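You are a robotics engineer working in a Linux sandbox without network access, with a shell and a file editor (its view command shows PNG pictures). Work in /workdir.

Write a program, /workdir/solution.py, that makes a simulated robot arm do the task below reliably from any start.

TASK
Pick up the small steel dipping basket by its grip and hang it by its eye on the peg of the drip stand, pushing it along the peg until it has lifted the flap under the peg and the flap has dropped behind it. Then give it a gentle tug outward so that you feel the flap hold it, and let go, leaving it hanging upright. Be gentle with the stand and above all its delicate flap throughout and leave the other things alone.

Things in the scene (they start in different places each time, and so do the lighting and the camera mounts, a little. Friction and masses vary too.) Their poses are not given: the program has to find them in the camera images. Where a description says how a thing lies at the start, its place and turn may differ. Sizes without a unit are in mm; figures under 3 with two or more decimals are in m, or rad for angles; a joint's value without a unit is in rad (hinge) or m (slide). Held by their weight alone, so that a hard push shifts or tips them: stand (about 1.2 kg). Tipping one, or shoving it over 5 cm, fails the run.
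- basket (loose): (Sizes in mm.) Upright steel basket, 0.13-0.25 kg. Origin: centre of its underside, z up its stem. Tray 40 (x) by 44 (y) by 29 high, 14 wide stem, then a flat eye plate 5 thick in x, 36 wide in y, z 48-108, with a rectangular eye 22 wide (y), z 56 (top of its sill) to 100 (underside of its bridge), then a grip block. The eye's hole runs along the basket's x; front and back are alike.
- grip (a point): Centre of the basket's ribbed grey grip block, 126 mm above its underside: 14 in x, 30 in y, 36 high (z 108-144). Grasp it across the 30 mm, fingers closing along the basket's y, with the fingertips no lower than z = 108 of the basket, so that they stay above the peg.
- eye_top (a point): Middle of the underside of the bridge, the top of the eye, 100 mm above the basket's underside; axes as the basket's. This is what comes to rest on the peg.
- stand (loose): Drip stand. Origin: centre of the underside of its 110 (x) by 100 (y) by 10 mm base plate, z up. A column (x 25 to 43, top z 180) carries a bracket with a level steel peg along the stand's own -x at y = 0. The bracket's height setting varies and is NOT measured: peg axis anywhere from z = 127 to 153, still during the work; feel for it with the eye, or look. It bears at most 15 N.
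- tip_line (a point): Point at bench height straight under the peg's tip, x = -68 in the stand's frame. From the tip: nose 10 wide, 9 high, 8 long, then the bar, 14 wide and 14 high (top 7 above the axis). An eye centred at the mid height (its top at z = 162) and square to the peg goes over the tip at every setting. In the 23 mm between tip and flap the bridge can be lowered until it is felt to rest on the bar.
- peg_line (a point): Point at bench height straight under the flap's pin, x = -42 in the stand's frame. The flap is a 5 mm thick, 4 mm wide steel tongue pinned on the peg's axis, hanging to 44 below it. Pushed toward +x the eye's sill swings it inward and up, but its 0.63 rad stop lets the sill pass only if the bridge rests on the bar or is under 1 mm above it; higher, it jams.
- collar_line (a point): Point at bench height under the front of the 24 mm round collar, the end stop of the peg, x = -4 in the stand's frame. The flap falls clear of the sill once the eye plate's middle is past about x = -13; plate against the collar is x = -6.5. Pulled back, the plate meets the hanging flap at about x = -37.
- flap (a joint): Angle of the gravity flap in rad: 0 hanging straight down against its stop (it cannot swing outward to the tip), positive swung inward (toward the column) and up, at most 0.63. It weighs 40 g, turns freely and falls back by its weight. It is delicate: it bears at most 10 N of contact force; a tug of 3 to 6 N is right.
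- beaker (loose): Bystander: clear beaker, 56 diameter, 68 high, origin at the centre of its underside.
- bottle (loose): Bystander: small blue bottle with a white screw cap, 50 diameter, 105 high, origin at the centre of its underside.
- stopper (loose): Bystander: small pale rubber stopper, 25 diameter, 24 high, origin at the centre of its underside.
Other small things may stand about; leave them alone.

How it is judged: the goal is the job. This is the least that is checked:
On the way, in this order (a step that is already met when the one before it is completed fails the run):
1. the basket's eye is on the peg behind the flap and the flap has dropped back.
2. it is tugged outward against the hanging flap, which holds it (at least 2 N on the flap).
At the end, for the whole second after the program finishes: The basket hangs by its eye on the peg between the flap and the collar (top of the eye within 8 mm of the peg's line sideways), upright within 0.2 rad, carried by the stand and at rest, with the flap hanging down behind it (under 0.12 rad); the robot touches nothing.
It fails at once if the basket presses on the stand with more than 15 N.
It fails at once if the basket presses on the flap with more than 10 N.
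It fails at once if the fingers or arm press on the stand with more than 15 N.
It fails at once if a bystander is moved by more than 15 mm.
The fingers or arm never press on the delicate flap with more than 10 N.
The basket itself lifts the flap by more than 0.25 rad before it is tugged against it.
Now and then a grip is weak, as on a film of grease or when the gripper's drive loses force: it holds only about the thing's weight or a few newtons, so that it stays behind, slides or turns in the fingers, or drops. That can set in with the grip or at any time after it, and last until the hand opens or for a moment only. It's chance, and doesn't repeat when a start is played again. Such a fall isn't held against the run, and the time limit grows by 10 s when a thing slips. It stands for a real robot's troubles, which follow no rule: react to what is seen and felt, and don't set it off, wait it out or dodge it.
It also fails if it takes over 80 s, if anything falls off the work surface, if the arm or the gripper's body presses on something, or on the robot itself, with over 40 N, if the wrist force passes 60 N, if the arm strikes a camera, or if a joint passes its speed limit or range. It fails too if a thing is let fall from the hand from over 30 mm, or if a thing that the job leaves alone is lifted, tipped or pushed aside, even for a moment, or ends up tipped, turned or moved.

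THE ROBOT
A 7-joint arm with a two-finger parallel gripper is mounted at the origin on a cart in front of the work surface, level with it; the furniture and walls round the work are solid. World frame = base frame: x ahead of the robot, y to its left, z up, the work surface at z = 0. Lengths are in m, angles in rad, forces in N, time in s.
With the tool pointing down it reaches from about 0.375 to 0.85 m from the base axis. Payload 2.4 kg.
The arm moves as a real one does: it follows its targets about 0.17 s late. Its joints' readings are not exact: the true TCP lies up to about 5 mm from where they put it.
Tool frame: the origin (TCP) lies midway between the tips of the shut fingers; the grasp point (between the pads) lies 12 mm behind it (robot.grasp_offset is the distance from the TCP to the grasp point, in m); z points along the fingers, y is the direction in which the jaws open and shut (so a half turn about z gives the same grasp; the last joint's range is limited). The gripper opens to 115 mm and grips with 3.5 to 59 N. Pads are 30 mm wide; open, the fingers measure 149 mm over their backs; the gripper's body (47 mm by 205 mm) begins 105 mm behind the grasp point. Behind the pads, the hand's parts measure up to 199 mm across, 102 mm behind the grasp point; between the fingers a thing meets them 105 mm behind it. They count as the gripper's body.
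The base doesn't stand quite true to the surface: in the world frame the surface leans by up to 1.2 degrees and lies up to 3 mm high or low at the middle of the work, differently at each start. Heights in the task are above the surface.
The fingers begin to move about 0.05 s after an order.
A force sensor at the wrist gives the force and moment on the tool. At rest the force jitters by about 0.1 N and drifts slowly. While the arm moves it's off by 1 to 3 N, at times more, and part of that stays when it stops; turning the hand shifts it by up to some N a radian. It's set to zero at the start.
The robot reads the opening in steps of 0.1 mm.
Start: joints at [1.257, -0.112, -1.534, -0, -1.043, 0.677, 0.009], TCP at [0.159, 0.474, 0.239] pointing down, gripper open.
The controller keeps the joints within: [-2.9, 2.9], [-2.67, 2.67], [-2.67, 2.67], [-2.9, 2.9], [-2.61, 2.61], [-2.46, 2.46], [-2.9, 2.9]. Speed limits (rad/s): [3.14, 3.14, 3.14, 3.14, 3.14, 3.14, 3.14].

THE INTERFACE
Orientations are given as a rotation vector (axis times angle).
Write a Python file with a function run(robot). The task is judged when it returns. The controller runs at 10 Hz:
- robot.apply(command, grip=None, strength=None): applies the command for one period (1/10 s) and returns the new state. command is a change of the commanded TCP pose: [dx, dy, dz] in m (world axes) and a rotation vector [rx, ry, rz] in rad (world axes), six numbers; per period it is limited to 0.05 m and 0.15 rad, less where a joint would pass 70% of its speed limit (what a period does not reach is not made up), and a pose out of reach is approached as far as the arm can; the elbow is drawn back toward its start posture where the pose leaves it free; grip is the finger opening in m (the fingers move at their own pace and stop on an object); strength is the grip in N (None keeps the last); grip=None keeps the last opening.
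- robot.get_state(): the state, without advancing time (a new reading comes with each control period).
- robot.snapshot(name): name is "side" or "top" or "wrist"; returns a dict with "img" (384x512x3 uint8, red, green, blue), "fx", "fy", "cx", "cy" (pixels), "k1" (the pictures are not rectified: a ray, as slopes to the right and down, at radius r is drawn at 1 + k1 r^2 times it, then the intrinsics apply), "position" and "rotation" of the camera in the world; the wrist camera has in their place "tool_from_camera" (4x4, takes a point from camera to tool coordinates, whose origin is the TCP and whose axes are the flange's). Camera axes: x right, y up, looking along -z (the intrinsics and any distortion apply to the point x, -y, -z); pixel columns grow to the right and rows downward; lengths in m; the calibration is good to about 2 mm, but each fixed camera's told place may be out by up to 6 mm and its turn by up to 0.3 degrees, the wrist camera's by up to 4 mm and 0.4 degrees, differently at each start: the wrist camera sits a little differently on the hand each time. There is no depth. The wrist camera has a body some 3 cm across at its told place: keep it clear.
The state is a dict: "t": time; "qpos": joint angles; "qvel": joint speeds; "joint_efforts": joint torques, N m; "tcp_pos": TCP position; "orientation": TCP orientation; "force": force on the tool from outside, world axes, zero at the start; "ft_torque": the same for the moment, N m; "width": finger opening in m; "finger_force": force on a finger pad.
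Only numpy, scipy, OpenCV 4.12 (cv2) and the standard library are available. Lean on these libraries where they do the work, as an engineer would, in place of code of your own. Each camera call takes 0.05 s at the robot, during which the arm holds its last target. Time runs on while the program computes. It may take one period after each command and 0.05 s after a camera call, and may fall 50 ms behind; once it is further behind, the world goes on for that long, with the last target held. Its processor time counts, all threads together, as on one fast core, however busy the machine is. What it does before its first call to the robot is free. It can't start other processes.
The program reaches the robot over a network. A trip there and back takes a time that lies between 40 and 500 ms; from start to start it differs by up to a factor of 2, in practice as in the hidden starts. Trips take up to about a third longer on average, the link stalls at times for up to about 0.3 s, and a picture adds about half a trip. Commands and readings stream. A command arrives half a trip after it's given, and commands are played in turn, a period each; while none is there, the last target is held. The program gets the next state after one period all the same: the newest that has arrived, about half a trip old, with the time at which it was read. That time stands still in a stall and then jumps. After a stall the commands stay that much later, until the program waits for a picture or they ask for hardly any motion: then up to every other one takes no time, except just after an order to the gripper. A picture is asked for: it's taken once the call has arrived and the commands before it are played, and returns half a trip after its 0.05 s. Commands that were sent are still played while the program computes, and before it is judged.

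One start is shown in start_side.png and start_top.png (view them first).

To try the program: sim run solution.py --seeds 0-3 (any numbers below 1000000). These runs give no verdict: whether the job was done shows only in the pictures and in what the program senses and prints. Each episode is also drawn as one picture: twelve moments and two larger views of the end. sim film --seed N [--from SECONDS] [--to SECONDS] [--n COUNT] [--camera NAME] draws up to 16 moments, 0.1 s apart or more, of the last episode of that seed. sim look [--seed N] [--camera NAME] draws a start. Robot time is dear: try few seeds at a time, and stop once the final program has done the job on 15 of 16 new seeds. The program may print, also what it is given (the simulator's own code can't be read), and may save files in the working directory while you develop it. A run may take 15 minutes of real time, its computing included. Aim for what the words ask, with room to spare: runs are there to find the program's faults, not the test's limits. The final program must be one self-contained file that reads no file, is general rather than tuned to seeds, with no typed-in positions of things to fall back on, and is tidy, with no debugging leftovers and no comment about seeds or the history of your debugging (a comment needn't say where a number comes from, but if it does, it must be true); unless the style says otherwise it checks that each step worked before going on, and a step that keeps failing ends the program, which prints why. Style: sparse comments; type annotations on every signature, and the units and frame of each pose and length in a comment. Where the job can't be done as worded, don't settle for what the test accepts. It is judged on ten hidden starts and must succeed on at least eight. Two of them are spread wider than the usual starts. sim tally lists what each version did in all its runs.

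View /workdir/start_side.png

View /workdir/start_top.png

```bash
cd /workdir; ls -la; sim --help; sim run --help; sim look --help; sim film --help; nproc; python3 -c "import matplotlib, PIL; print('ok')"
```

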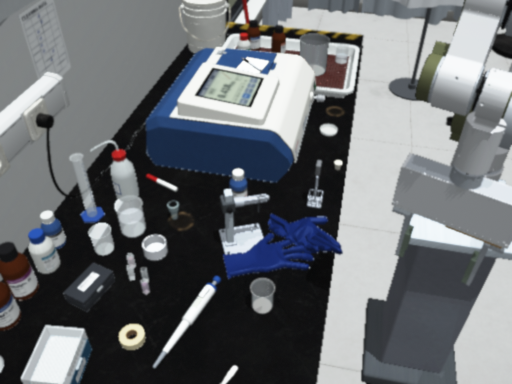

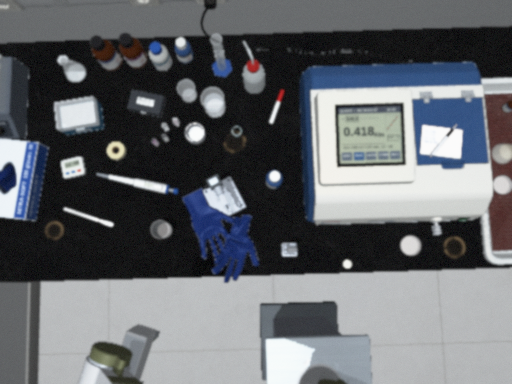

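```text
total 556
drwxr-xr-x  3 agent agent   4096 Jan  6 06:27 .
drwxr-xr-x 23 root  root    4096 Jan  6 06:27 ..
drwxr-xr-x  2 agent agent   4096 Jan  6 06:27 pics
-rw-r--r--  1 agent agent 238434 Jan  1  1970 start_side.png
-rw-r--r--  1 agent agent 314053 Jan  1  1970 start_top.png
usage: sim [-h] {run,look,film,tally} ...

positional arguments:
  {run,look,film,tally}

options:
  -h, --help            show this help message and exit
usage: sim run [-h] [--seeds SEEDS] [--film] program

positional arguments:
  program

options:
  -h, --help     show this help message and exit
  --seeds SEEDS
  --film
usage: sim look [-h] [--seed SEED] [--camera CAMERA]

options:
  -h, --help       show this help message and exit
  --seed SEED
  --camera CAMERA
usage: sim film [-h] [--seed SEED] [--from START] [--to STOP] [--n N]
                [--camera CAMERA]

options:
  -h, --help       show this help message and exit
  --seed SEED
  --from START
  --to STOP
  --n N
  --camera CAMERA
4
Traceback (most recent call last):
  File "<string>", line 1, in <module>
    import matplotlib, PIL; print('ok')
    ^^^^^^^^^^^^^^^^^^^^^^
ModuleNotFoundError: No module named 'matplotlib'
```

```bash
cd /workdir; for s in 1 2 3 4 5 6; do sim look --seed $s --camera top; done; sim look --seed 1; sim look --seed 1 --camera wrist; ls pics; sim tally; python3 -V
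```

```text
picture: /workdir/pics/look_1.png
picture: /workdir/pics/look_2.png
picture: /workdir/pics/look_3.png
picture: /workdir/pics/look_4.png
picture: /workdir/pics/look_5.png
picture: /workdir/pics/look_6.png
picture: /workdir/pics/look_7.png
picture: /workdir/pics/look_8.png
look_1.png
look_2.png
look_3.png
look_4.png
look_5.png
look_6.png
look_7.png
look_8.png
no runs yet
Python 3.13.15
```

```bash
cd /workdir; python3 -c "
import cv2,numpy as np
im=[cv2.imread(f'pics/look_{i}.png') for i in range(1,9)]
print([i.shape for i in im])
cv2.imwrite('m.png',np.vstack([np.hstack(im[:3]),np.hstack(im[3:6])]))"
```

View /workdir/m.png

View /workdir/pics/look_7.png

View /workdir/pics/look_8.png

```text
[(384, 512, 3), (384, 512, 3), (384, 512, 3), (384, 512, 3), (384, 512, 3), (384, 512, 3), (384, 512, 3), (384, 512, 3)]
```

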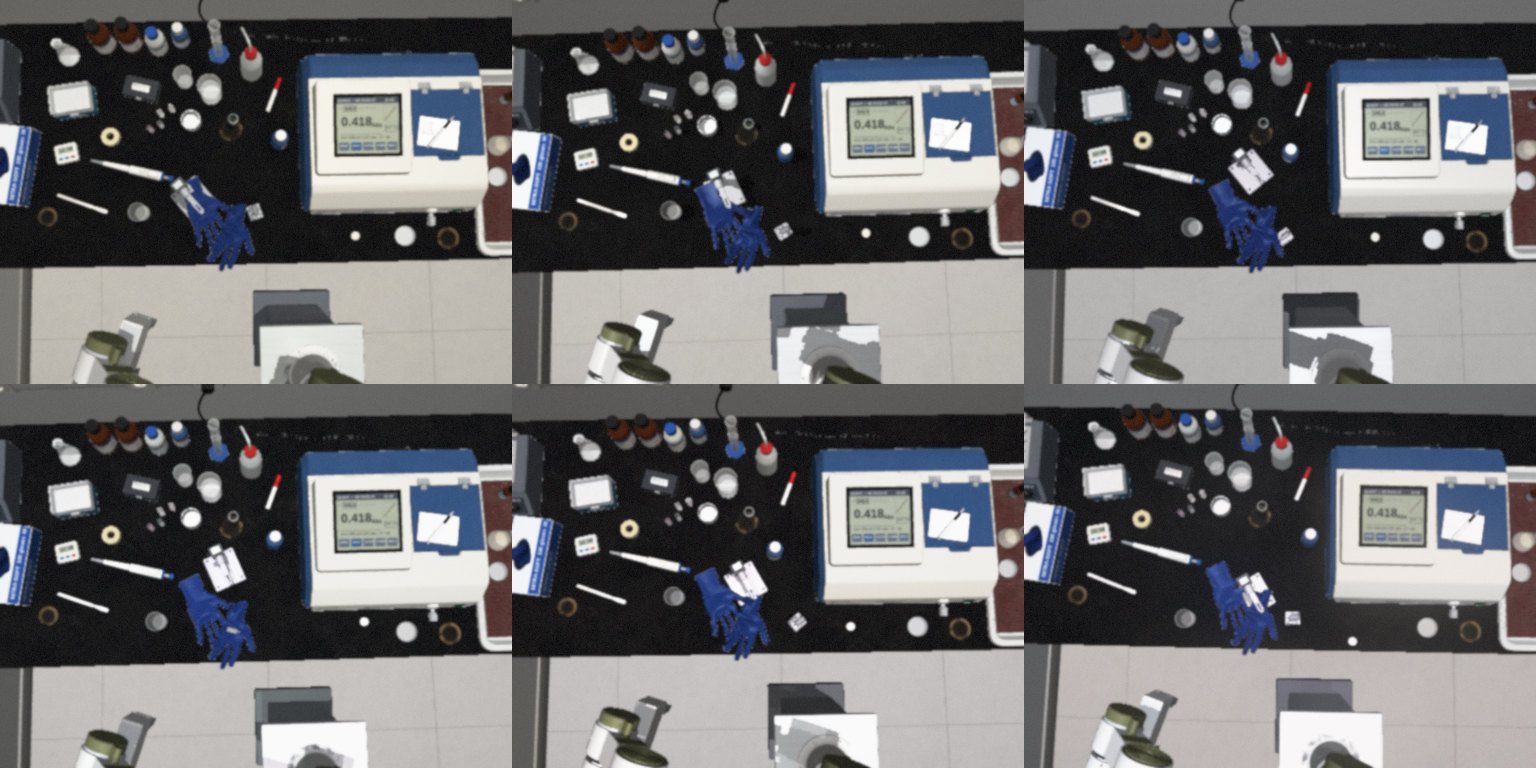

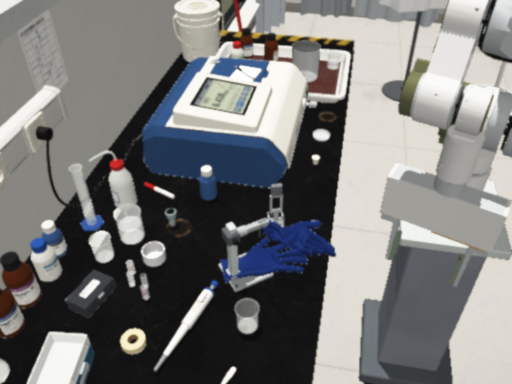

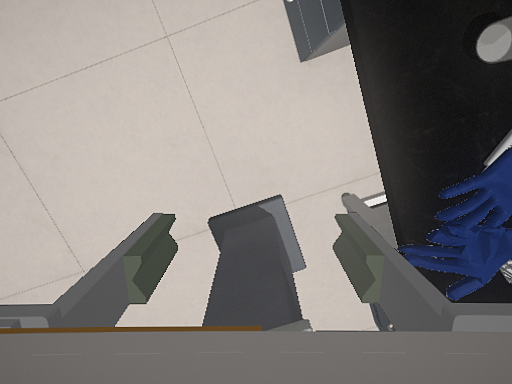

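```bash
cd /workdir; mkdir -p d; cat > probe0.py <<'E'
import numpy as np, pickle, cv2, time
from scipy.spatial.transform import Rotation as R
def run(robot):
    np.set_printoptions(precision=4,suppress=True)
    s=robot.get_state(); print(s, robot.grasp_offset)
    print(R.from_rotvec(s['orientation']).as_matrix())
    out={}
    for n in ['top','side','wrist']:
        c=robot.snapshot(n); out[n]=c
        print(n,{k:v for k,v in c.items() if k!='img'}, robot.get_state()['t'])
    pickle.dump(out,open('d/p0.pkl','wb'))
E
sim run probe0.py --seeds 1
```

```text
seed 1: ran (1.9 s)
  peaks (forces smoothed over 0.04 s; joint_speed as a share of its limit): {'wrist_N': 1.12, 'joint_speed': 0.01}
  printed:
    {'t': 0.0, 'qpos': array([ 1.257 , -0.1067, -1.5443, -0.    , -1.0454,  0.6768,  0.0088]), 'qvel': array([-0.0055,  0.0199, -0.0246,  0.0022, -0.0089,  0.0056,  0.0008]), 'joint_efforts': array([ -0.6296, -33.388 ,  39.1102,  -3.9852,   2.8108,   0.1131,
             0.0451]), 'tcp_pos': array([0.1567, 0.4685, 0.23  ]), 'orientation': array([ 1.8273, -2.5374,  0.0168]), 'force': array([0., 0., 0.]), 'ft_torque': array([ 0.0022, -0.0051,  0.0015]), 'finger_force': 0.0, 'width': 0.115258} 0.0115
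    [[-0.317  -0.9484 -0.0056]
     [-0.9483  0.317  -0.0173]
     [ 0.0182 -0.0002 -0.9998]]
    top {'fx': 450.02753597006637, 'fy': 450.02753597006637, 'cx': 254.29224460270618, 'cy': 192.6080032645517, 'k1': -0.018559832518274755, 'position': array([0.4536, 0.1856, 1.4162]), 'rotation': array([ 0.0533, -0.0644, -1.5889])} 0.15
    side {'fx': 490.5307953148132, 'fy': 490.5307953148132, 'cx': 255.6642596610062, 'cy': 190.862405168924, 'k1': -0.05440208003274884, 'position': array([0.363 , 1.1723, 0.9787]), 'rotation': array([ 0.1112, -1.2433, -2.677 ])} 0.3333
    wrist {'fx': 281.89924045955735, 'fy': 281.89924045955735, 'cx': 258.8768886339492, 'cy': 189.19740490216685, 'k1': 0.017384497395969874, 'tool_from_camera': array([[-0.0004, -0.9642, -0.2651, -0.083 ],
           [-1.    ,  0.0003,  0.0006, -0.0002],
           [-0.0005,  0.2651, -0.9642, -0.1924],
           [ 0.    ,  0.    ,  0.    ,  1.    ]])} 0.55
1 run
```

```bash
cd /workdir; cat > plib.py <<'E'
import numpy as np, pickle, cv2, time
from scipy.spatial.transform import Rotation as R
np.set_printoptions(precision=4,suppress=True,linewidth=160)
def down(yaw,tilt=0):
    # camera side toward yaw
    return R.from_euler('z',yaw)*R.from_euler('y',tilt)*R.from_matrix([[-1,0,0],[0,1,0],[0,0,-1]])
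class A:
    def __init__(s,robot):
        s.r=robot; s.st=robot.get_state(); s.p=np.array(s.st['tcp_pos']); s.R=R.from_rotvec(s.st['orientation']); s.log=[]; s.shots=[]
    def step(s,p=None,Rr=None,**k):
        p=s.p if p is None else np.array(p,float); Rr=s.R if Rr is None else Rr
        s.st=s.r.apply(np.r_[p-s.p,(Rr*s.R.inv()).as_rotvec()],**k); s.p=p; s.R=Rr
        s.log.append(dict(s.st,cp=p,cr=Rr.as_rotvec()))
    def move(s,p,Rr=None,v=0.25,w=0.9):
        Rr=s.R if Rr is None else Rr
        p0=s.p;R0=s.R;p=np.array(p,float);rv=(Rr*R0.inv()).as_rotvec()
        n=int(max(np.linalg.norm(p-p0)/v,np.linalg.norm(rv)/w)*15)+3
        for i in range(1,n+1):
            u=i/n;u=u*u*(3-2*u); s.step(p0+(p-p0)*u,R.from_rotvec(rv*u)*R0)
    def wait(s,n,**k):
        for _ in range(n): s.step(**k)
    def shot(s,name='wrist'):
        c=s.r.snapshot(name); s.step(); c['st']=s.st; c['name']=name; s.shots.append(c)
        print(name,round(s.st['t'],2),s.st['tcp_pos'],(s.st['tcp_pos']-s.p)*1e3,(R.from_rotvec(s.st['orientation'])*s.R.inv()).as_rotvec(),s.st['force'],s.st['qpos'])
    def save(s,f): pickle.dump((s.shots,s.log),open(f,'wb'))
E
cat > cam.py <<'E'
import numpy as np,cv2,pickle
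from scipy.spatial.transform import Rotation as R
np.set_printoptions(precision=4,suppress=True,linewidth=160)
def pose(c):
    if 'position' in c: return R.from_rotvec(c['rotation']).as_matrix(),np.array(c['position'])
    T=np.array(c['tool_from_camera']);Rt=R.from_rotvec(c['st']['orientation']).as_matrix()
    return Rt@T[:3,:3],Rt@T[:3,3]+c['st']['tcp_pos']
def ray(c,u,v):
    Rm,p=pose(c);d=np.array([(u-c['cx'])/c['fx'],(v-c['cy'])/c['fy']]);x=d.copy()
    for _ in range(8):x=d/(1+c['k1']*x@x)
    return p,Rm@np.array([x[0],-x[1],-1])
def back(c,u,v,z):
    p,d=ray(c,u,v);return p+d*(z-p[2])/d[2]
def tri(obs):
    A=0;b=0
    for c,u,v in obs:
        p,d=ray(c,u,v);d/=np.linalg.norm(d);M=np.eye(3)-np.outer(d,d);A=A+M;b=b+M@p
    return np.linalg.solve(A,b)
E
python3 -c "
from cam import *
o=pickle.load(open('d/p0.pkl','rb'));c=o['top']
for u,v,z in [(255,212,0.02),(179,184,.18),(200,211,.14),(280,137,.1),(139,212,.05),(355,236,0.02),(305,130,.1),(250,268,0)]: print(back(c,u,v,z))"
```

```text
[0.4977 0.1738 0.02  ]
[0.5737 0.3831 0.18  ]
[0.4997 0.3306 0.14  ]
[0.7158 0.0961 0.1   ]
[0.5033 0.5258 0.05  ]
[ 0.4175 -0.1344  0.02  ]
[0.7355 0.0214 0.1   ]
[0.3241 0.1925 0.    ]
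```

```bash
cd /workdir; cat > probe1.py <<'E'
import sys; sys.path.insert(0,'/workdir')
exec(open('/workdir/plib.py').read())
def run(robot):
    a=A(robot); a.wait(3); a.shot('top'); a.shot('side'); a.shot()
    def view(p,yaw,tilt=0):
        a.move(p,down(yaw,tilt)); a.wait(7); a.shot()
    view([0.42,0.4,0.33],0.6)
    view([0.52,0.25,0.33],0.5)
    view([0.50,0.174,0.22],0.5)
    view([0.50,0.174,0.22],-0.8)
    view([0.50,0.174,0.22],1.8)
    view([0.53,0.20,0.22],0.5,0.5)
    view([0.50,0.33,0.24],0.6)
    view([0.46,0.30,0.20],0.6)
    view([0.52,0.345,0.24],2.1)
    view([0.50,0.38,0.24],2.1,0.5)
    view([0.52,0.345,0.24],-0.9)
    view([0.55,0.31,0.24],-0.9,0.5)
    a.save('d/p1.pkl')
E
sim run probe1.py --seeds 1; python3 -c "
from cam import *
sh,log=pickle.load(open('d/p1.pkl','rb'))
im=[c['img'][...,::-1] for c in sh[3:]]
cv2.imwrite('m.png',np.vstack([np.hstack(im[i:i+3]) for i in range(0,12,3)]))"
```

View /workdir/m.png

```text
seed 1: ran (40.89 s)
  peaks (forces smoothed over 0.04 s; joint_speed as a share of its limit): {'wrist_N': 1.47, 'joint_speed': 0.27}
  printed:
    top 0.56 [0.1567 0.4685 0.23  ] [-0.0172 -0.0155 -0.0359] [-0.0001  0.0001 -0.    ] [-0.0464  0.3507  0.3591] [ 1.257  -0.1067 -1.5443  0.     -1.0454  0.6768  0.0088]
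    side 0.86 [0.1566 0.4682 0.2296] [-0.1034 -0.2933 -0.418 ] [-0.0009  0.0004 -0.    ] [-0.3191 -0.0426 -0.6693] [ 1.2569 -0.1064 -1.5447  0.0001 -1.0455  0.6769  0.0088]
    wrist 1.18 [0.1566 0.4683 0.2297] [-0.0669 -0.2537 -0.3377] [-0.0008  0.0003 -0.0001] [-0.1932  0.1329 -0.3381] [ 1.2569 -0.1064 -1.5447  0.     -1.0455  0.6768  0.0088]
    wrist 4.22 [0.4221 0.4056 0.3387] [2.0738 5.6487 8.6998] [ 0.0105 -0.0153 -0.0002] [-1.6571 -0.4549 -0.5162] [ 0.7758  0.1166 -1.1331 -0.0034 -0.9663  0.9072  0.175 ]
    wrist 6.55 [0.5219 0.2557 0.3385] [1.9005 5.6979 8.4941] [ 0.009  -0.0159 -0.0001] [-1.9652 -0.3968 -0.4772] [ 0.4623  0.1038 -1.1467  0.001  -0.9679  0.905  -0.0372]
    wrist 8.68 [0.502  0.1797 0.2285] [1.9624 5.6779 8.5164] [ 0.0089 -0.016  -0.0002] [-1.7969 -0.5122 -0.1732] [ 0.3493 -0.0413 -1.4924  0.003  -0.9951  0.6773 -0.1502]
    wrist 12.1 [0.5019 0.1797 0.2285] [1.8929 5.7131 8.4513] [-0.0128 -0.0128 -0.0001] [-3.8239  1.4575 -0.5876] [ 0.3671 -0.0285 -1.4801 -0.0167 -0.9982  0.6844  1.1653]
    wrist 17.76 [0.502  0.1796 0.2285] [1.9642 5.5824 8.4916] [ 0.0176  0.0042 -0.0003] [ 0.7997  1.0317 -0.4447] [ 0.3355 -0.0217 -1.4721  0.0182 -0.9994  0.69   -1.4621]
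    wrist 21.28 [0.5322 0.2057 0.2281] [2.1576 5.6908 8.1448] [ 0.0086 -0.0157 -0.0003] [-0.6729 -0.1213 -0.0573] [ 0.4119  0.6266 -0.8095 -0.0498 -0.8896  1.2959 -0.1066]
    wrist 23.4 [0.5015 0.3356 0.2485] [1.4733 5.6366 8.5411] [ 0.011  -0.0148 -0.0002] [-1.3926 -0.6955 -0.4502] [ 0.5965  0.146  -1.2774  0.0008 -0.9068  0.793  -0.0033]
    wrist 25.02 [0.4619 0.3056 0.2084] [1.9251 5.5934 8.4047] [ 0.0104 -0.0148 -0.0003] [-1.3584 -0.3788 -0.2235] [ 0.5921  0.0177 -1.4775  0.0003 -0.9548  0.6735 -0.0075]
    wrist 28.91 [0.5222 0.3502 0.2485] [2.1772 5.2223 8.4705] [ 0.0156  0.0093 -0.0009] [ 1.0734  1.3161 -0.4817] [ 0.5841  0.2414 -1.1732  0.0183 -0.8932  0.8329 -1.5121]
    wrist 31.04 [0.5021 0.3858 0.2488] [2.0872 5.8246 8.7667] [ 0.0162  0.0089 -0.0003] [0.4826 2.5567 0.0865] [ 0.9795  0.405  -1.088  -0.448  -0.8882  0.9555 -1.1999]
    wrist 37.36 [0.5219 0.3506 0.2485] [1.9306 5.6366 8.4879] [-0.0141 -0.0115 -0.0002] [-3.9951  1.6484 -0.1683] [ 0.6122  0.2405 -1.1756 -0.0183 -0.8916  0.8325  1.5096]
    wrist 39.48 [0.5519 0.3156 0.2485] [1.905  5.6159 8.4885] [-0.0143 -0.0114 -0.0002] [-3.3826  0.947   0.2195] [ 0.2071  0.4192 -1.0448  0.4495 -0.8869  0.989   1.2012]
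seed 1 drawn, picture: /workdir/pics/film_2_1.png
1 run
```

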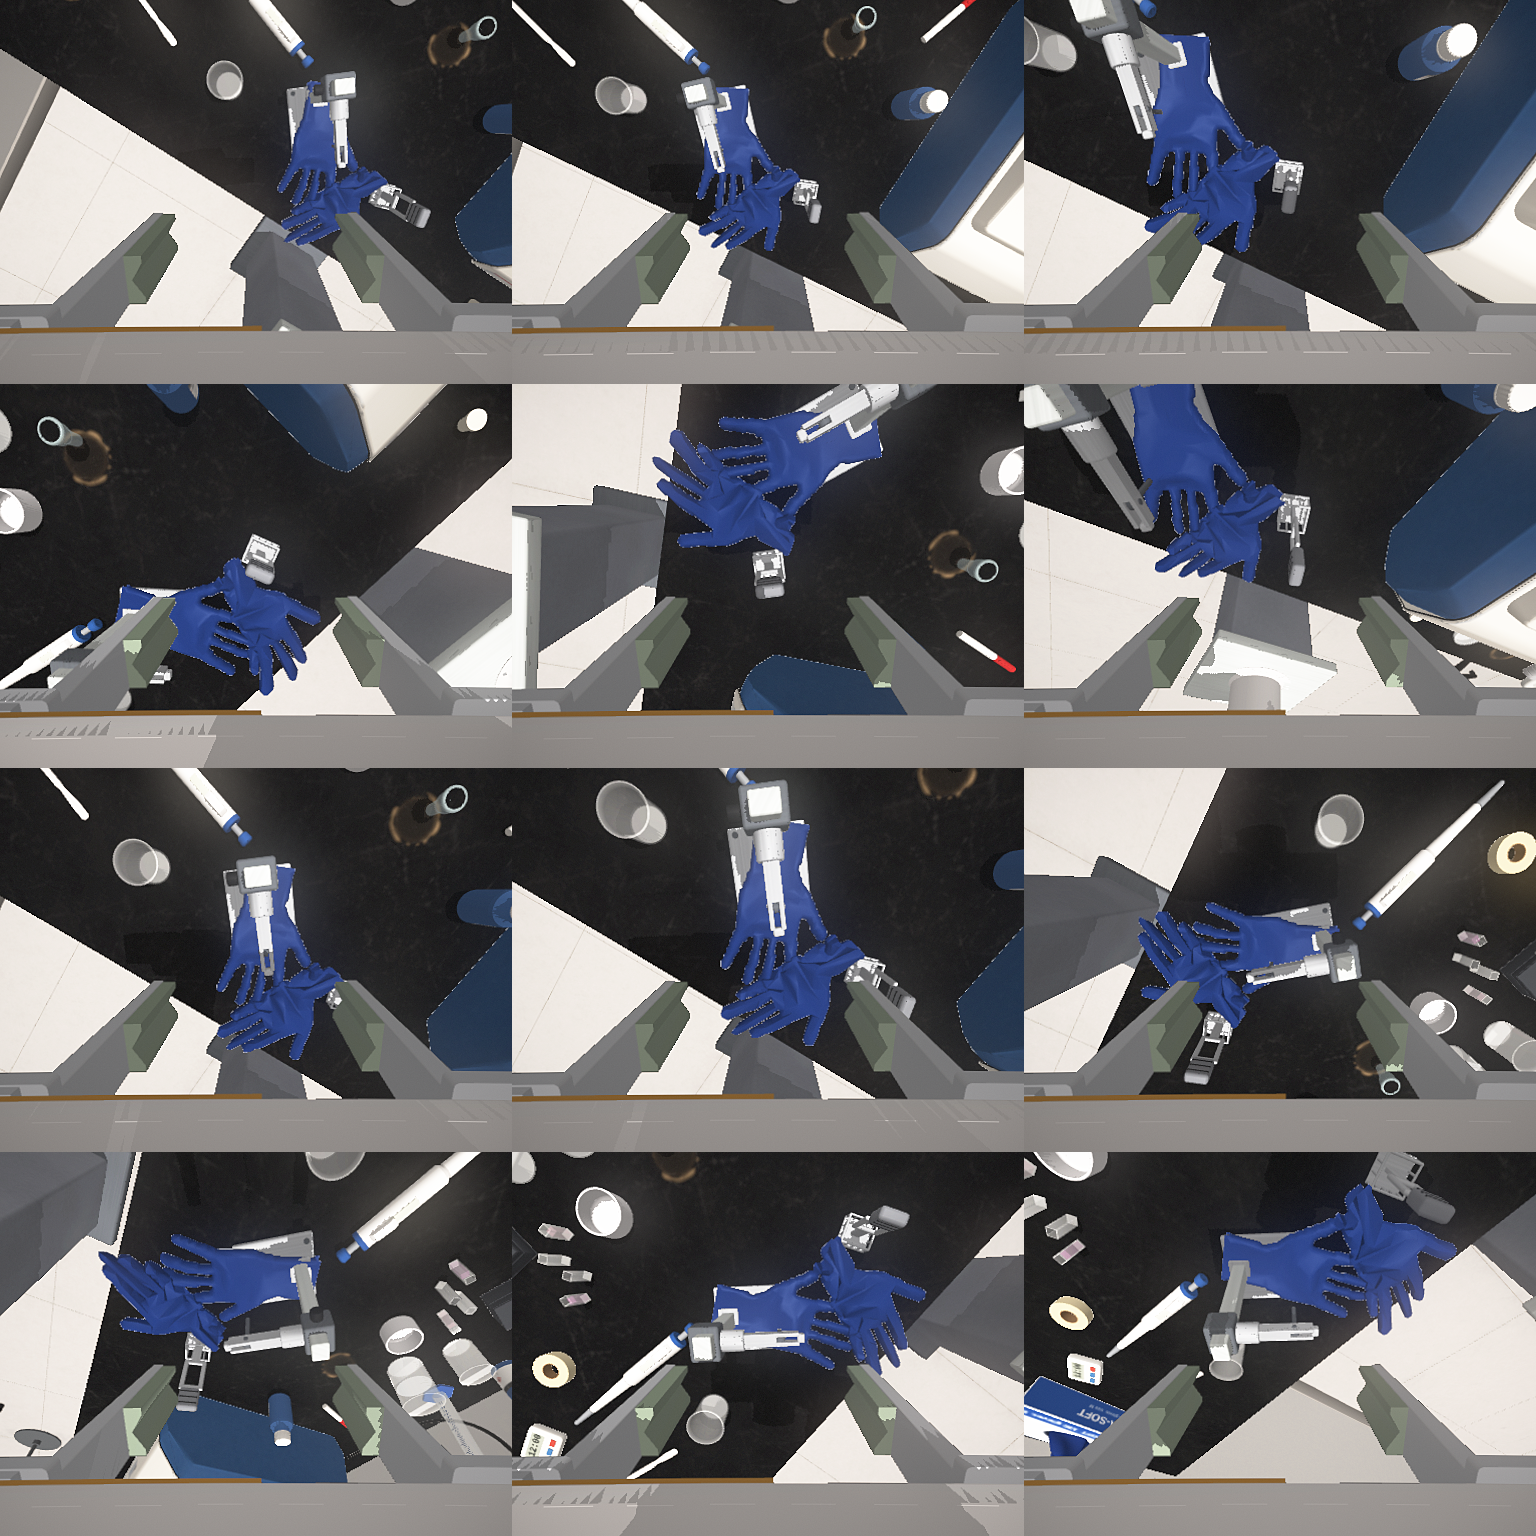

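```bash
cd /workdir; python3 -c "
from cam import *
sh,log=pickle.load(open('d/p1.pkl','rb'))
im=[c['img'][...,::-1] for c in sh[3:]]
def cr(i,u,v,r=100): 
    return cv2.resize(cv2.getRectSubPix(im[i].copy(),(2*r,2*r),(u-.5,v-.5)),(500,500),interpolation=cv2.INTER_CUBIC)
L=[cr(7,258,95),cr(9,270,170,80),cr(11,238,170,80),cr(2,100,80),cr(5,80,90),cr(10,240,190,80),cr(0,400,205,50),cr(8,185,275,50),cr(9,192,220,50)]
cv2.imwrite('m.png',np.vstack([np.hstack(L[i:i+3]) for i in range(0,9,3)]))
for l in log[:45]: print(round(l['t'],2),l['tcp_pos'],(l['tcp_pos']-l['cp'])*1e3,l['force'])
"
```

View /workdir/m.png

View /workdir/pics/film_2_1.png

```text
0.05 [0.1564 0.4678 0.2291] [-0.2334 -0.7356 -0.978 ] [-0.1581 -0.5366 -1.3649]
0.15 [0.1568 0.4688 0.2303] [0.1211 0.2389 0.3019] [-0.0319  0.4254  0.5559]
0.24 [0.1564 0.468  0.2292] [-0.2365 -0.5705 -0.793 ] [-0.1035 -0.2083 -1.1359]
0.56 [0.1567 0.4685 0.23  ] [-0.0172 -0.0155 -0.0359] [-0.0464  0.3507  0.3591]
0.86 [0.1566 0.4682 0.2296] [-0.1034 -0.2933 -0.418 ] [-0.3191 -0.0426 -0.6693]
1.18 [0.1566 0.4683 0.2297] [-0.0669 -0.2537 -0.3377] [-0.1932  0.1329 -0.3381]
1.28 [0.1566 0.4684 0.2298] [-1.95    0.3257 -0.9718] [-0.0727  0.1559 -0.2008]
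1.38 [0.1566 0.4683 0.2297] [-7.4561  1.6653 -3.1401] [-0.0377  0.1232 -0.2846]
1.47 [0.1566 0.4683 0.2298] [-16.0777   3.9651  -6.3232] [-0.1811  0.2041 -0.5678]
1.58 [0.1608 0.4696 0.2333] [-23.2445   8.161   -7.1715] [-0.4906  0.6074 -1.0567]
1.68 [0.1681 0.4693 0.2386] [-29.7504  11.4717  -7.0691] [-0.8033  0.0525 -0.6096]
1.78 [0.1786 0.4676 0.2443] [-34.9976  13.8309  -7.3482] [-0.9062  0.3439 -0.3911]
1.88 [0.1913 0.465  0.2512] [-39.5934  15.7741  -7.0207] [-0.9324  0.4418  0.1536]
1.98 [0.2063 0.4621 0.2589] [-43.1035  17.7011  -6.2827] [-0.8411 -0.1038  0.2218]
2.08 [0.2211 0.4582 0.2641] [-47.5903  18.8122  -8.4287] [ 0.2548 -0.1369 -0.7174]
2.18 [0.2388 0.4533 0.2707] [-49.5258  19.054   -9.2882] [-0.3085  0.3987 -0.9095]
2.29 [0.2587 0.4482 0.2783] [-49.3456  19.0621  -9.1728] [-0.0043  0.1832  0.0646]
2.38 [0.2764 0.4435 0.285 ] [-50.8952  19.3681  -9.8248] [-0.5128 -0.0532 -0.1138]
2.48 [0.2943 0.4388 0.2917] [-51.5108  19.4781 -10.088 ] [-0.7446 -0.5104 -0.7601]
2.57 [0.3122 0.4341 0.2985] [-50.9387  19.2494  -9.9008] [-0.8759 -0.1484 -1.0719]
2.68 [0.3344 0.4282 0.3068] [-44.4914  17.4439  -7.5551] [-0.8861 -1.0428  0.0957]
2.77 [0.351  0.4237 0.313 ] [-41.6348  16.5842  -6.5646] [-1.4613 -0.5113  0.3423]
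2.88 [0.3693 0.4188 0.3199] [-34.751   14.6287  -4.0641] [-1.6025 -0.1883 -0.1674]
2.98 [0.3844 0.4148 0.3255] [-28.2348  12.8493  -1.7303] [-1.6394 -0.6553 -0.5115]
3.08 [0.3974 0.4116 0.33  ] [-20.7074  11.1186   0.6819] [-1.2964 -0.7372 -0.7885]
3.18 [0.4077 0.409  0.3332] [-12.2852   8.9897   3.2302] [-1.241  -0.5892 -0.418 ]
3.28 [0.4153 0.4072 0.3358] [-4.7416  7.1518  5.7717] [-0.9986 -0.3593 -0.502 ]
3.38 [0.4195 0.4061 0.3374] [-0.4519  6.103   7.3657] [-1.3094 -0.8689 -0.5198]
3.48 [0.4211 0.4057 0.3381] [1.0812 5.7378 8.0925] [-1.2781 -0.3844 -0.3632]
3.58 [0.4214 0.4057 0.3384] [1.387  5.7    8.4391] [-1.6085 -0.4036 -0.7603]
3.68 [0.4216 0.4057 0.3386] [1.5523 5.711  8.5873] [-1.3681 -0.3862 -0.5326]
3.77 [0.4217 0.4057 0.3386] [1.6502 5.6767 8.5742] [-1.5899 -0.2631 -0.8302]
3.87 [0.4218 0.4057 0.3386] [1.7902 5.6676 8.595 ] [-1.5512 -0.22   -0.7702]
4.22 [0.4221 0.4056 0.3387] [2.0738 5.6487 8.6998] [-1.6571 -0.4549 -0.5162]
4.3 [0.4221 0.4056 0.3387] [0.3938 8.1603 8.6902] [-1.7909 -0.2522 -0.5913]
4.41 [0.4221 0.4056 0.3387] [-4.238  15.1949  8.727 ] [-1.8492 -0.2108 -0.3758]
4.52 [0.4234 0.4043 0.3387] [-10.1305  24.6212   8.7263] [-1.702  -0.0161 -0.4103]
4.59 [0.4261 0.4015 0.3387] [-16.5031  35.3443   8.7194] [-2.0515 -0.2706 -0.1637]
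4.71 [0.4326 0.392  0.3377] [-20.3944  41.455    7.7491] [-1.5087 -1.0073 -0.9916]
4.81 [0.4403 0.3798 0.3381] [-23.9472  46.2003   8.0799] [-1.9486 -0.1946 -0.2381]
4.9 [0.449  0.3666 0.3387] [-26.7844  50.2108   8.6535] [-1.972  -0.0875 -0.3514]
4.99 [0.4586 0.3519 0.3389] [-28.3788  52.3623   8.9141] [-2.1363 -0.6841  0.1048]
5.11 [0.4718 0.3321 0.339 ] [-25.6548  48.1861   8.97  ] [-1.5997 -0.399  -0.3292]
5.2 [0.4822 0.3163 0.339 ] [-24.3064  46.0368   8.9866] [-1.4839 -0.8945 -0.3844]
5.31 [0.4923 0.3003 0.3389] [-21.3502  40.7141   8.8983] [-2.3778 -0.065  -0.4456]
```

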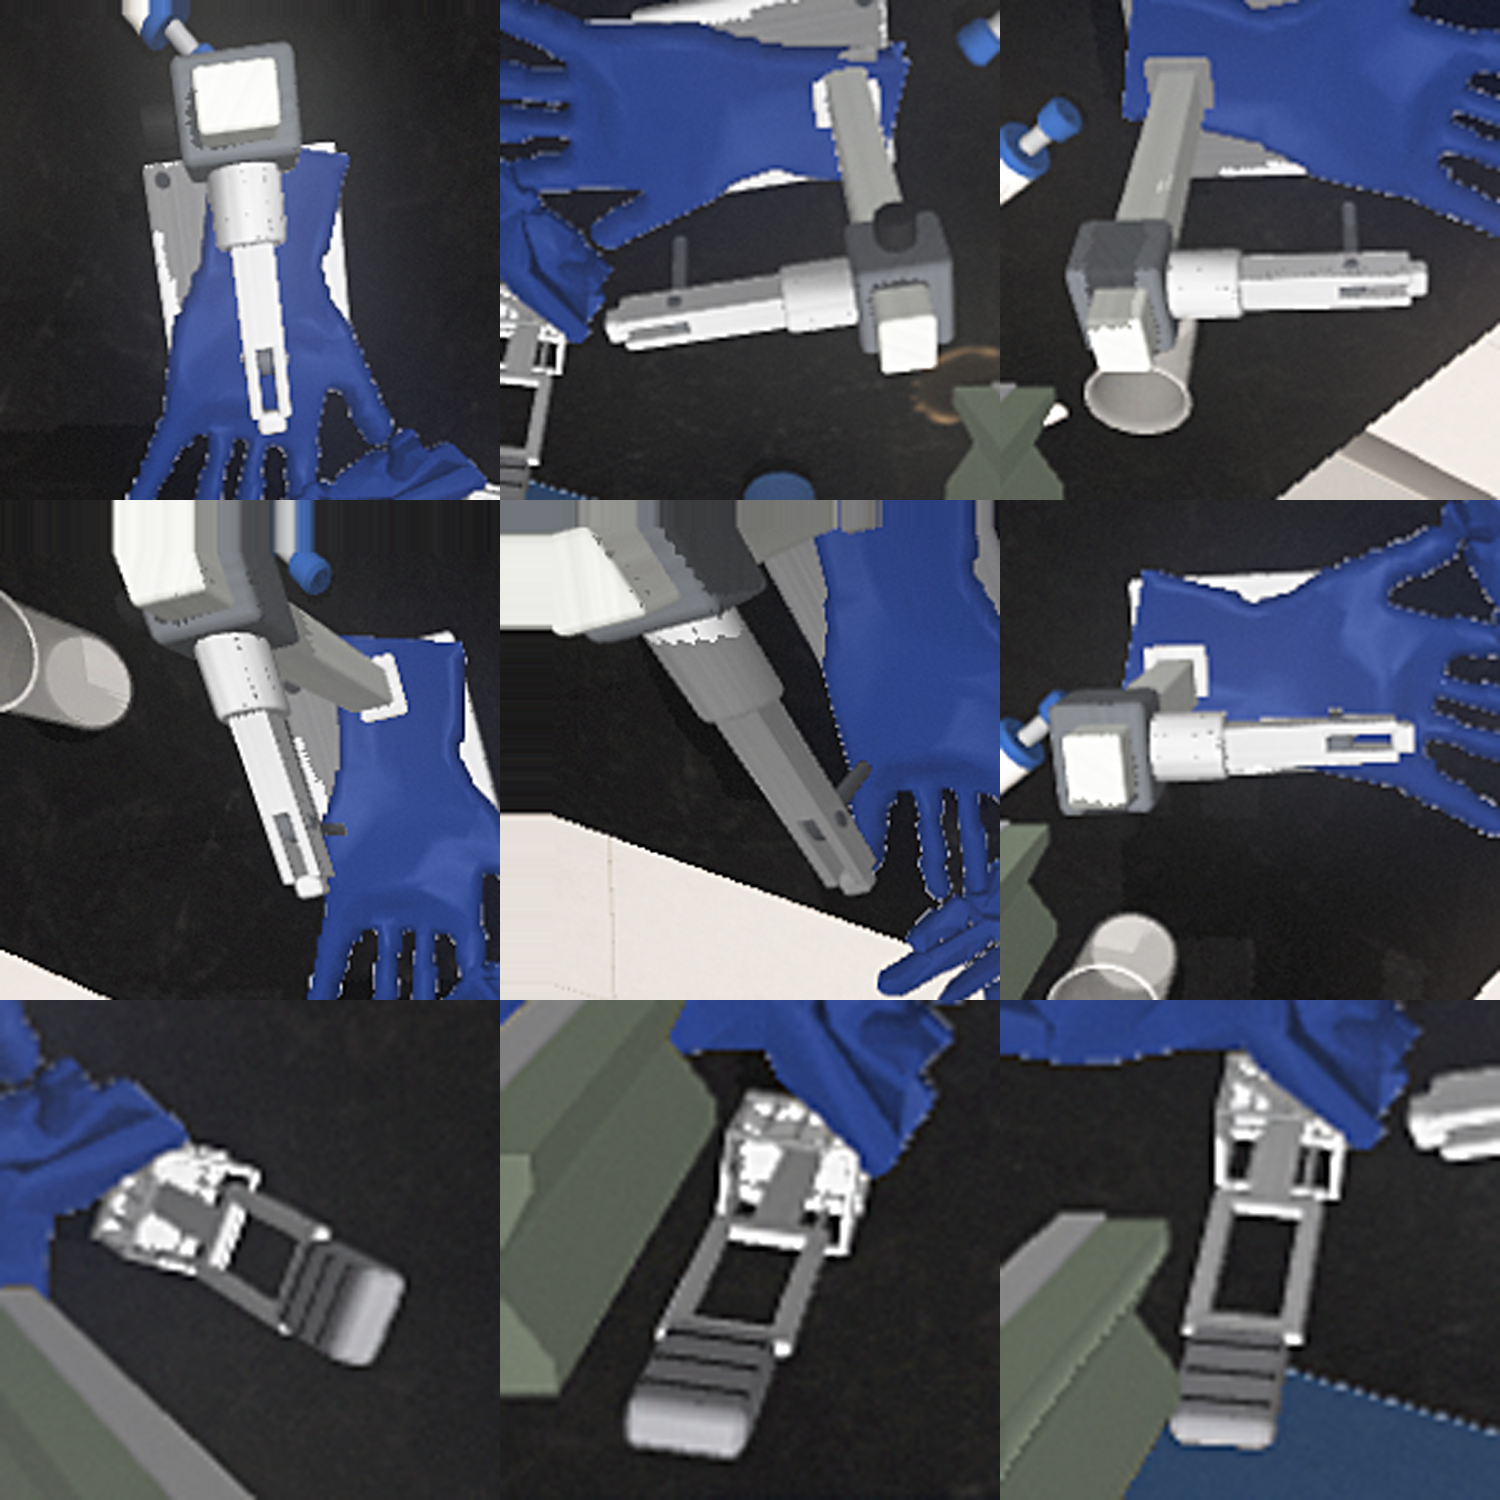

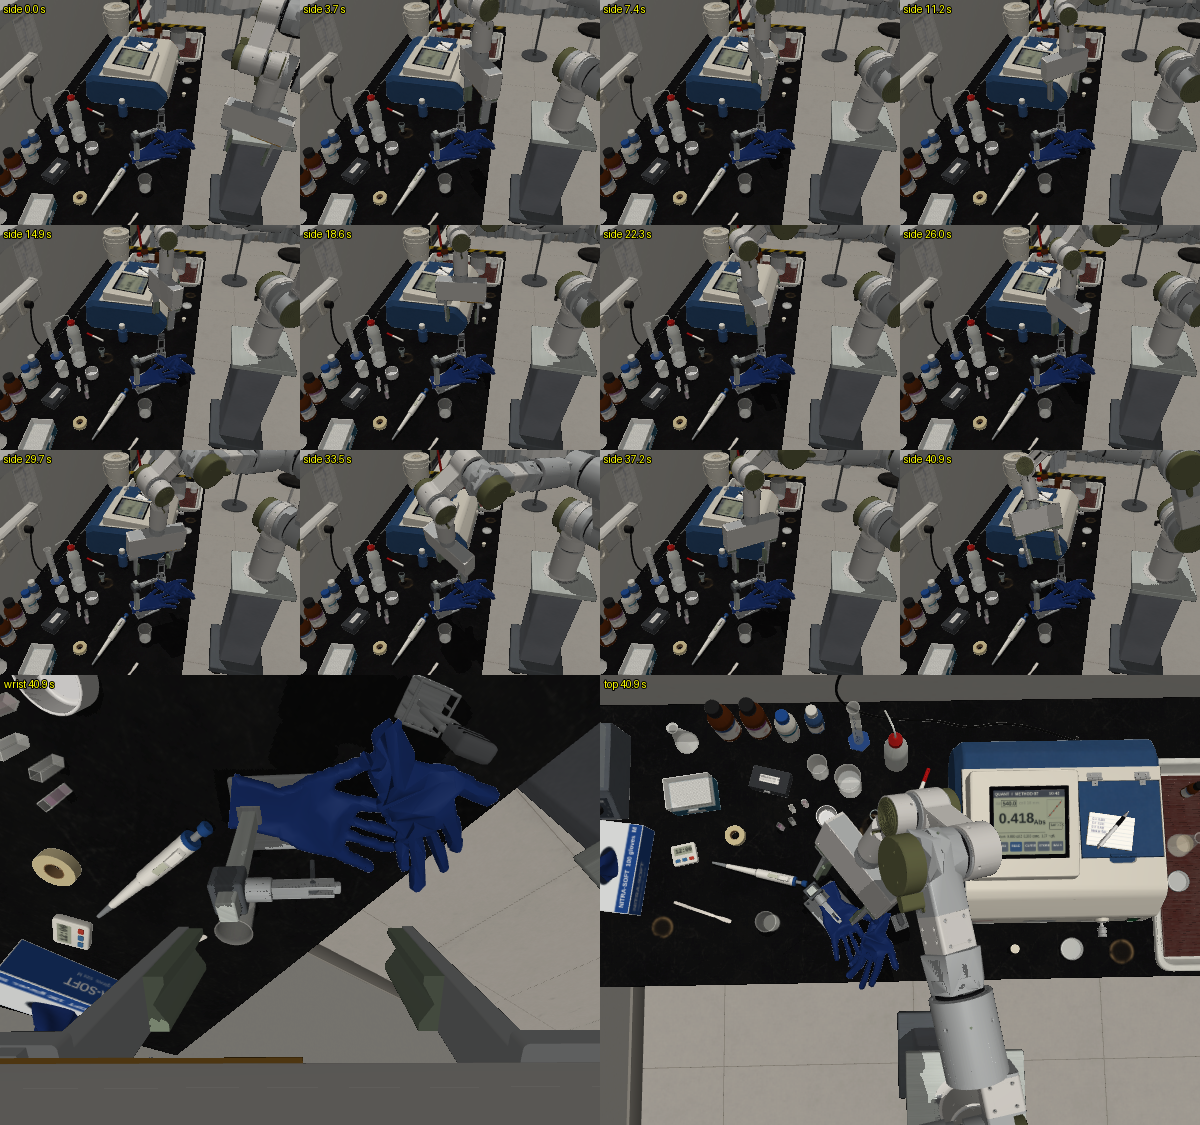

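```bash
cd /workdir; python3 -c "
from cam import *
sh,log=pickle.load(open('d/p1.pkl','rb'))
S=sh[3:]
def P(i,u0,v0,r,U,V): return (S[i],u0-r+(U+.5)*2*r/500-.5,v0-r+(V+.5)*2*r/500-.5)
a=lambda U,V:P(7,258,95,100,U,V)
b=lambda U,V:P(9,270,170,80,U-500,V)
c=lambda U,V:P(11,238,170,80,U-1000,V)
f=lambda U,V:P(10,240,190,80,U-1000,V-500)
print('coltop',tri([a(236,96),b(908,343),c(1120,348),f(1096,768)]))
print('tip',tri([a(273,432),b(607,328),c(1428,282),f(1414,740)]))
print('slot0',tri([a(264,349),b(690,329),c(1339,293),f(1327,744)]))
print('slot1',tri([a(270,411),b(628,334),c(1408,291),f(1396,741)]))
print('collar',tri([a(250,238),b(785,318),c(1243,300),f(1226,748)]))
print('brk1',tri([a(187,178),b(858,298)]),tri([a(297,163),c(1166,265)]),tri([a(172,56),b(950,285)]),tri([a(293,43),c(1070,262)]))
g=lambda U,V:P(0,400,205,50,U,V-1000)
h=lambda U,V:P(8,185,275,50,U-500,V-1000)
k=lambda U,V:P(9,192,220,50,U-1000,V-1000)
print('grip',tri([g(368,1315),h(688,1425),k(1224,1430)]))
print(tri([g(322,1232),h(665,1333),k(1190,1330)]),tri([g(287,1330),h(783,1349),k(1294,1338)]))
"
```

```text
coltop [0.5751 0.386  0.1806]
tip [0.498  0.3198 0.1542]
slot0 [0.5211 0.3388 0.1594]
slot1 [0.5038 0.3245 0.1584]
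collar [0.5464 0.3611 0.1606]
brk1 [0.5491 0.3884 0.177 ] [0.5737 0.3645 0.1569] [0.5718 0.4081 0.1773] [0.5999 0.3845 0.1561]
grip [0.5054 0.1757 0.1497]
[0.4992 0.1801 0.1231] [0.5069 0.1913 0.1328]
```

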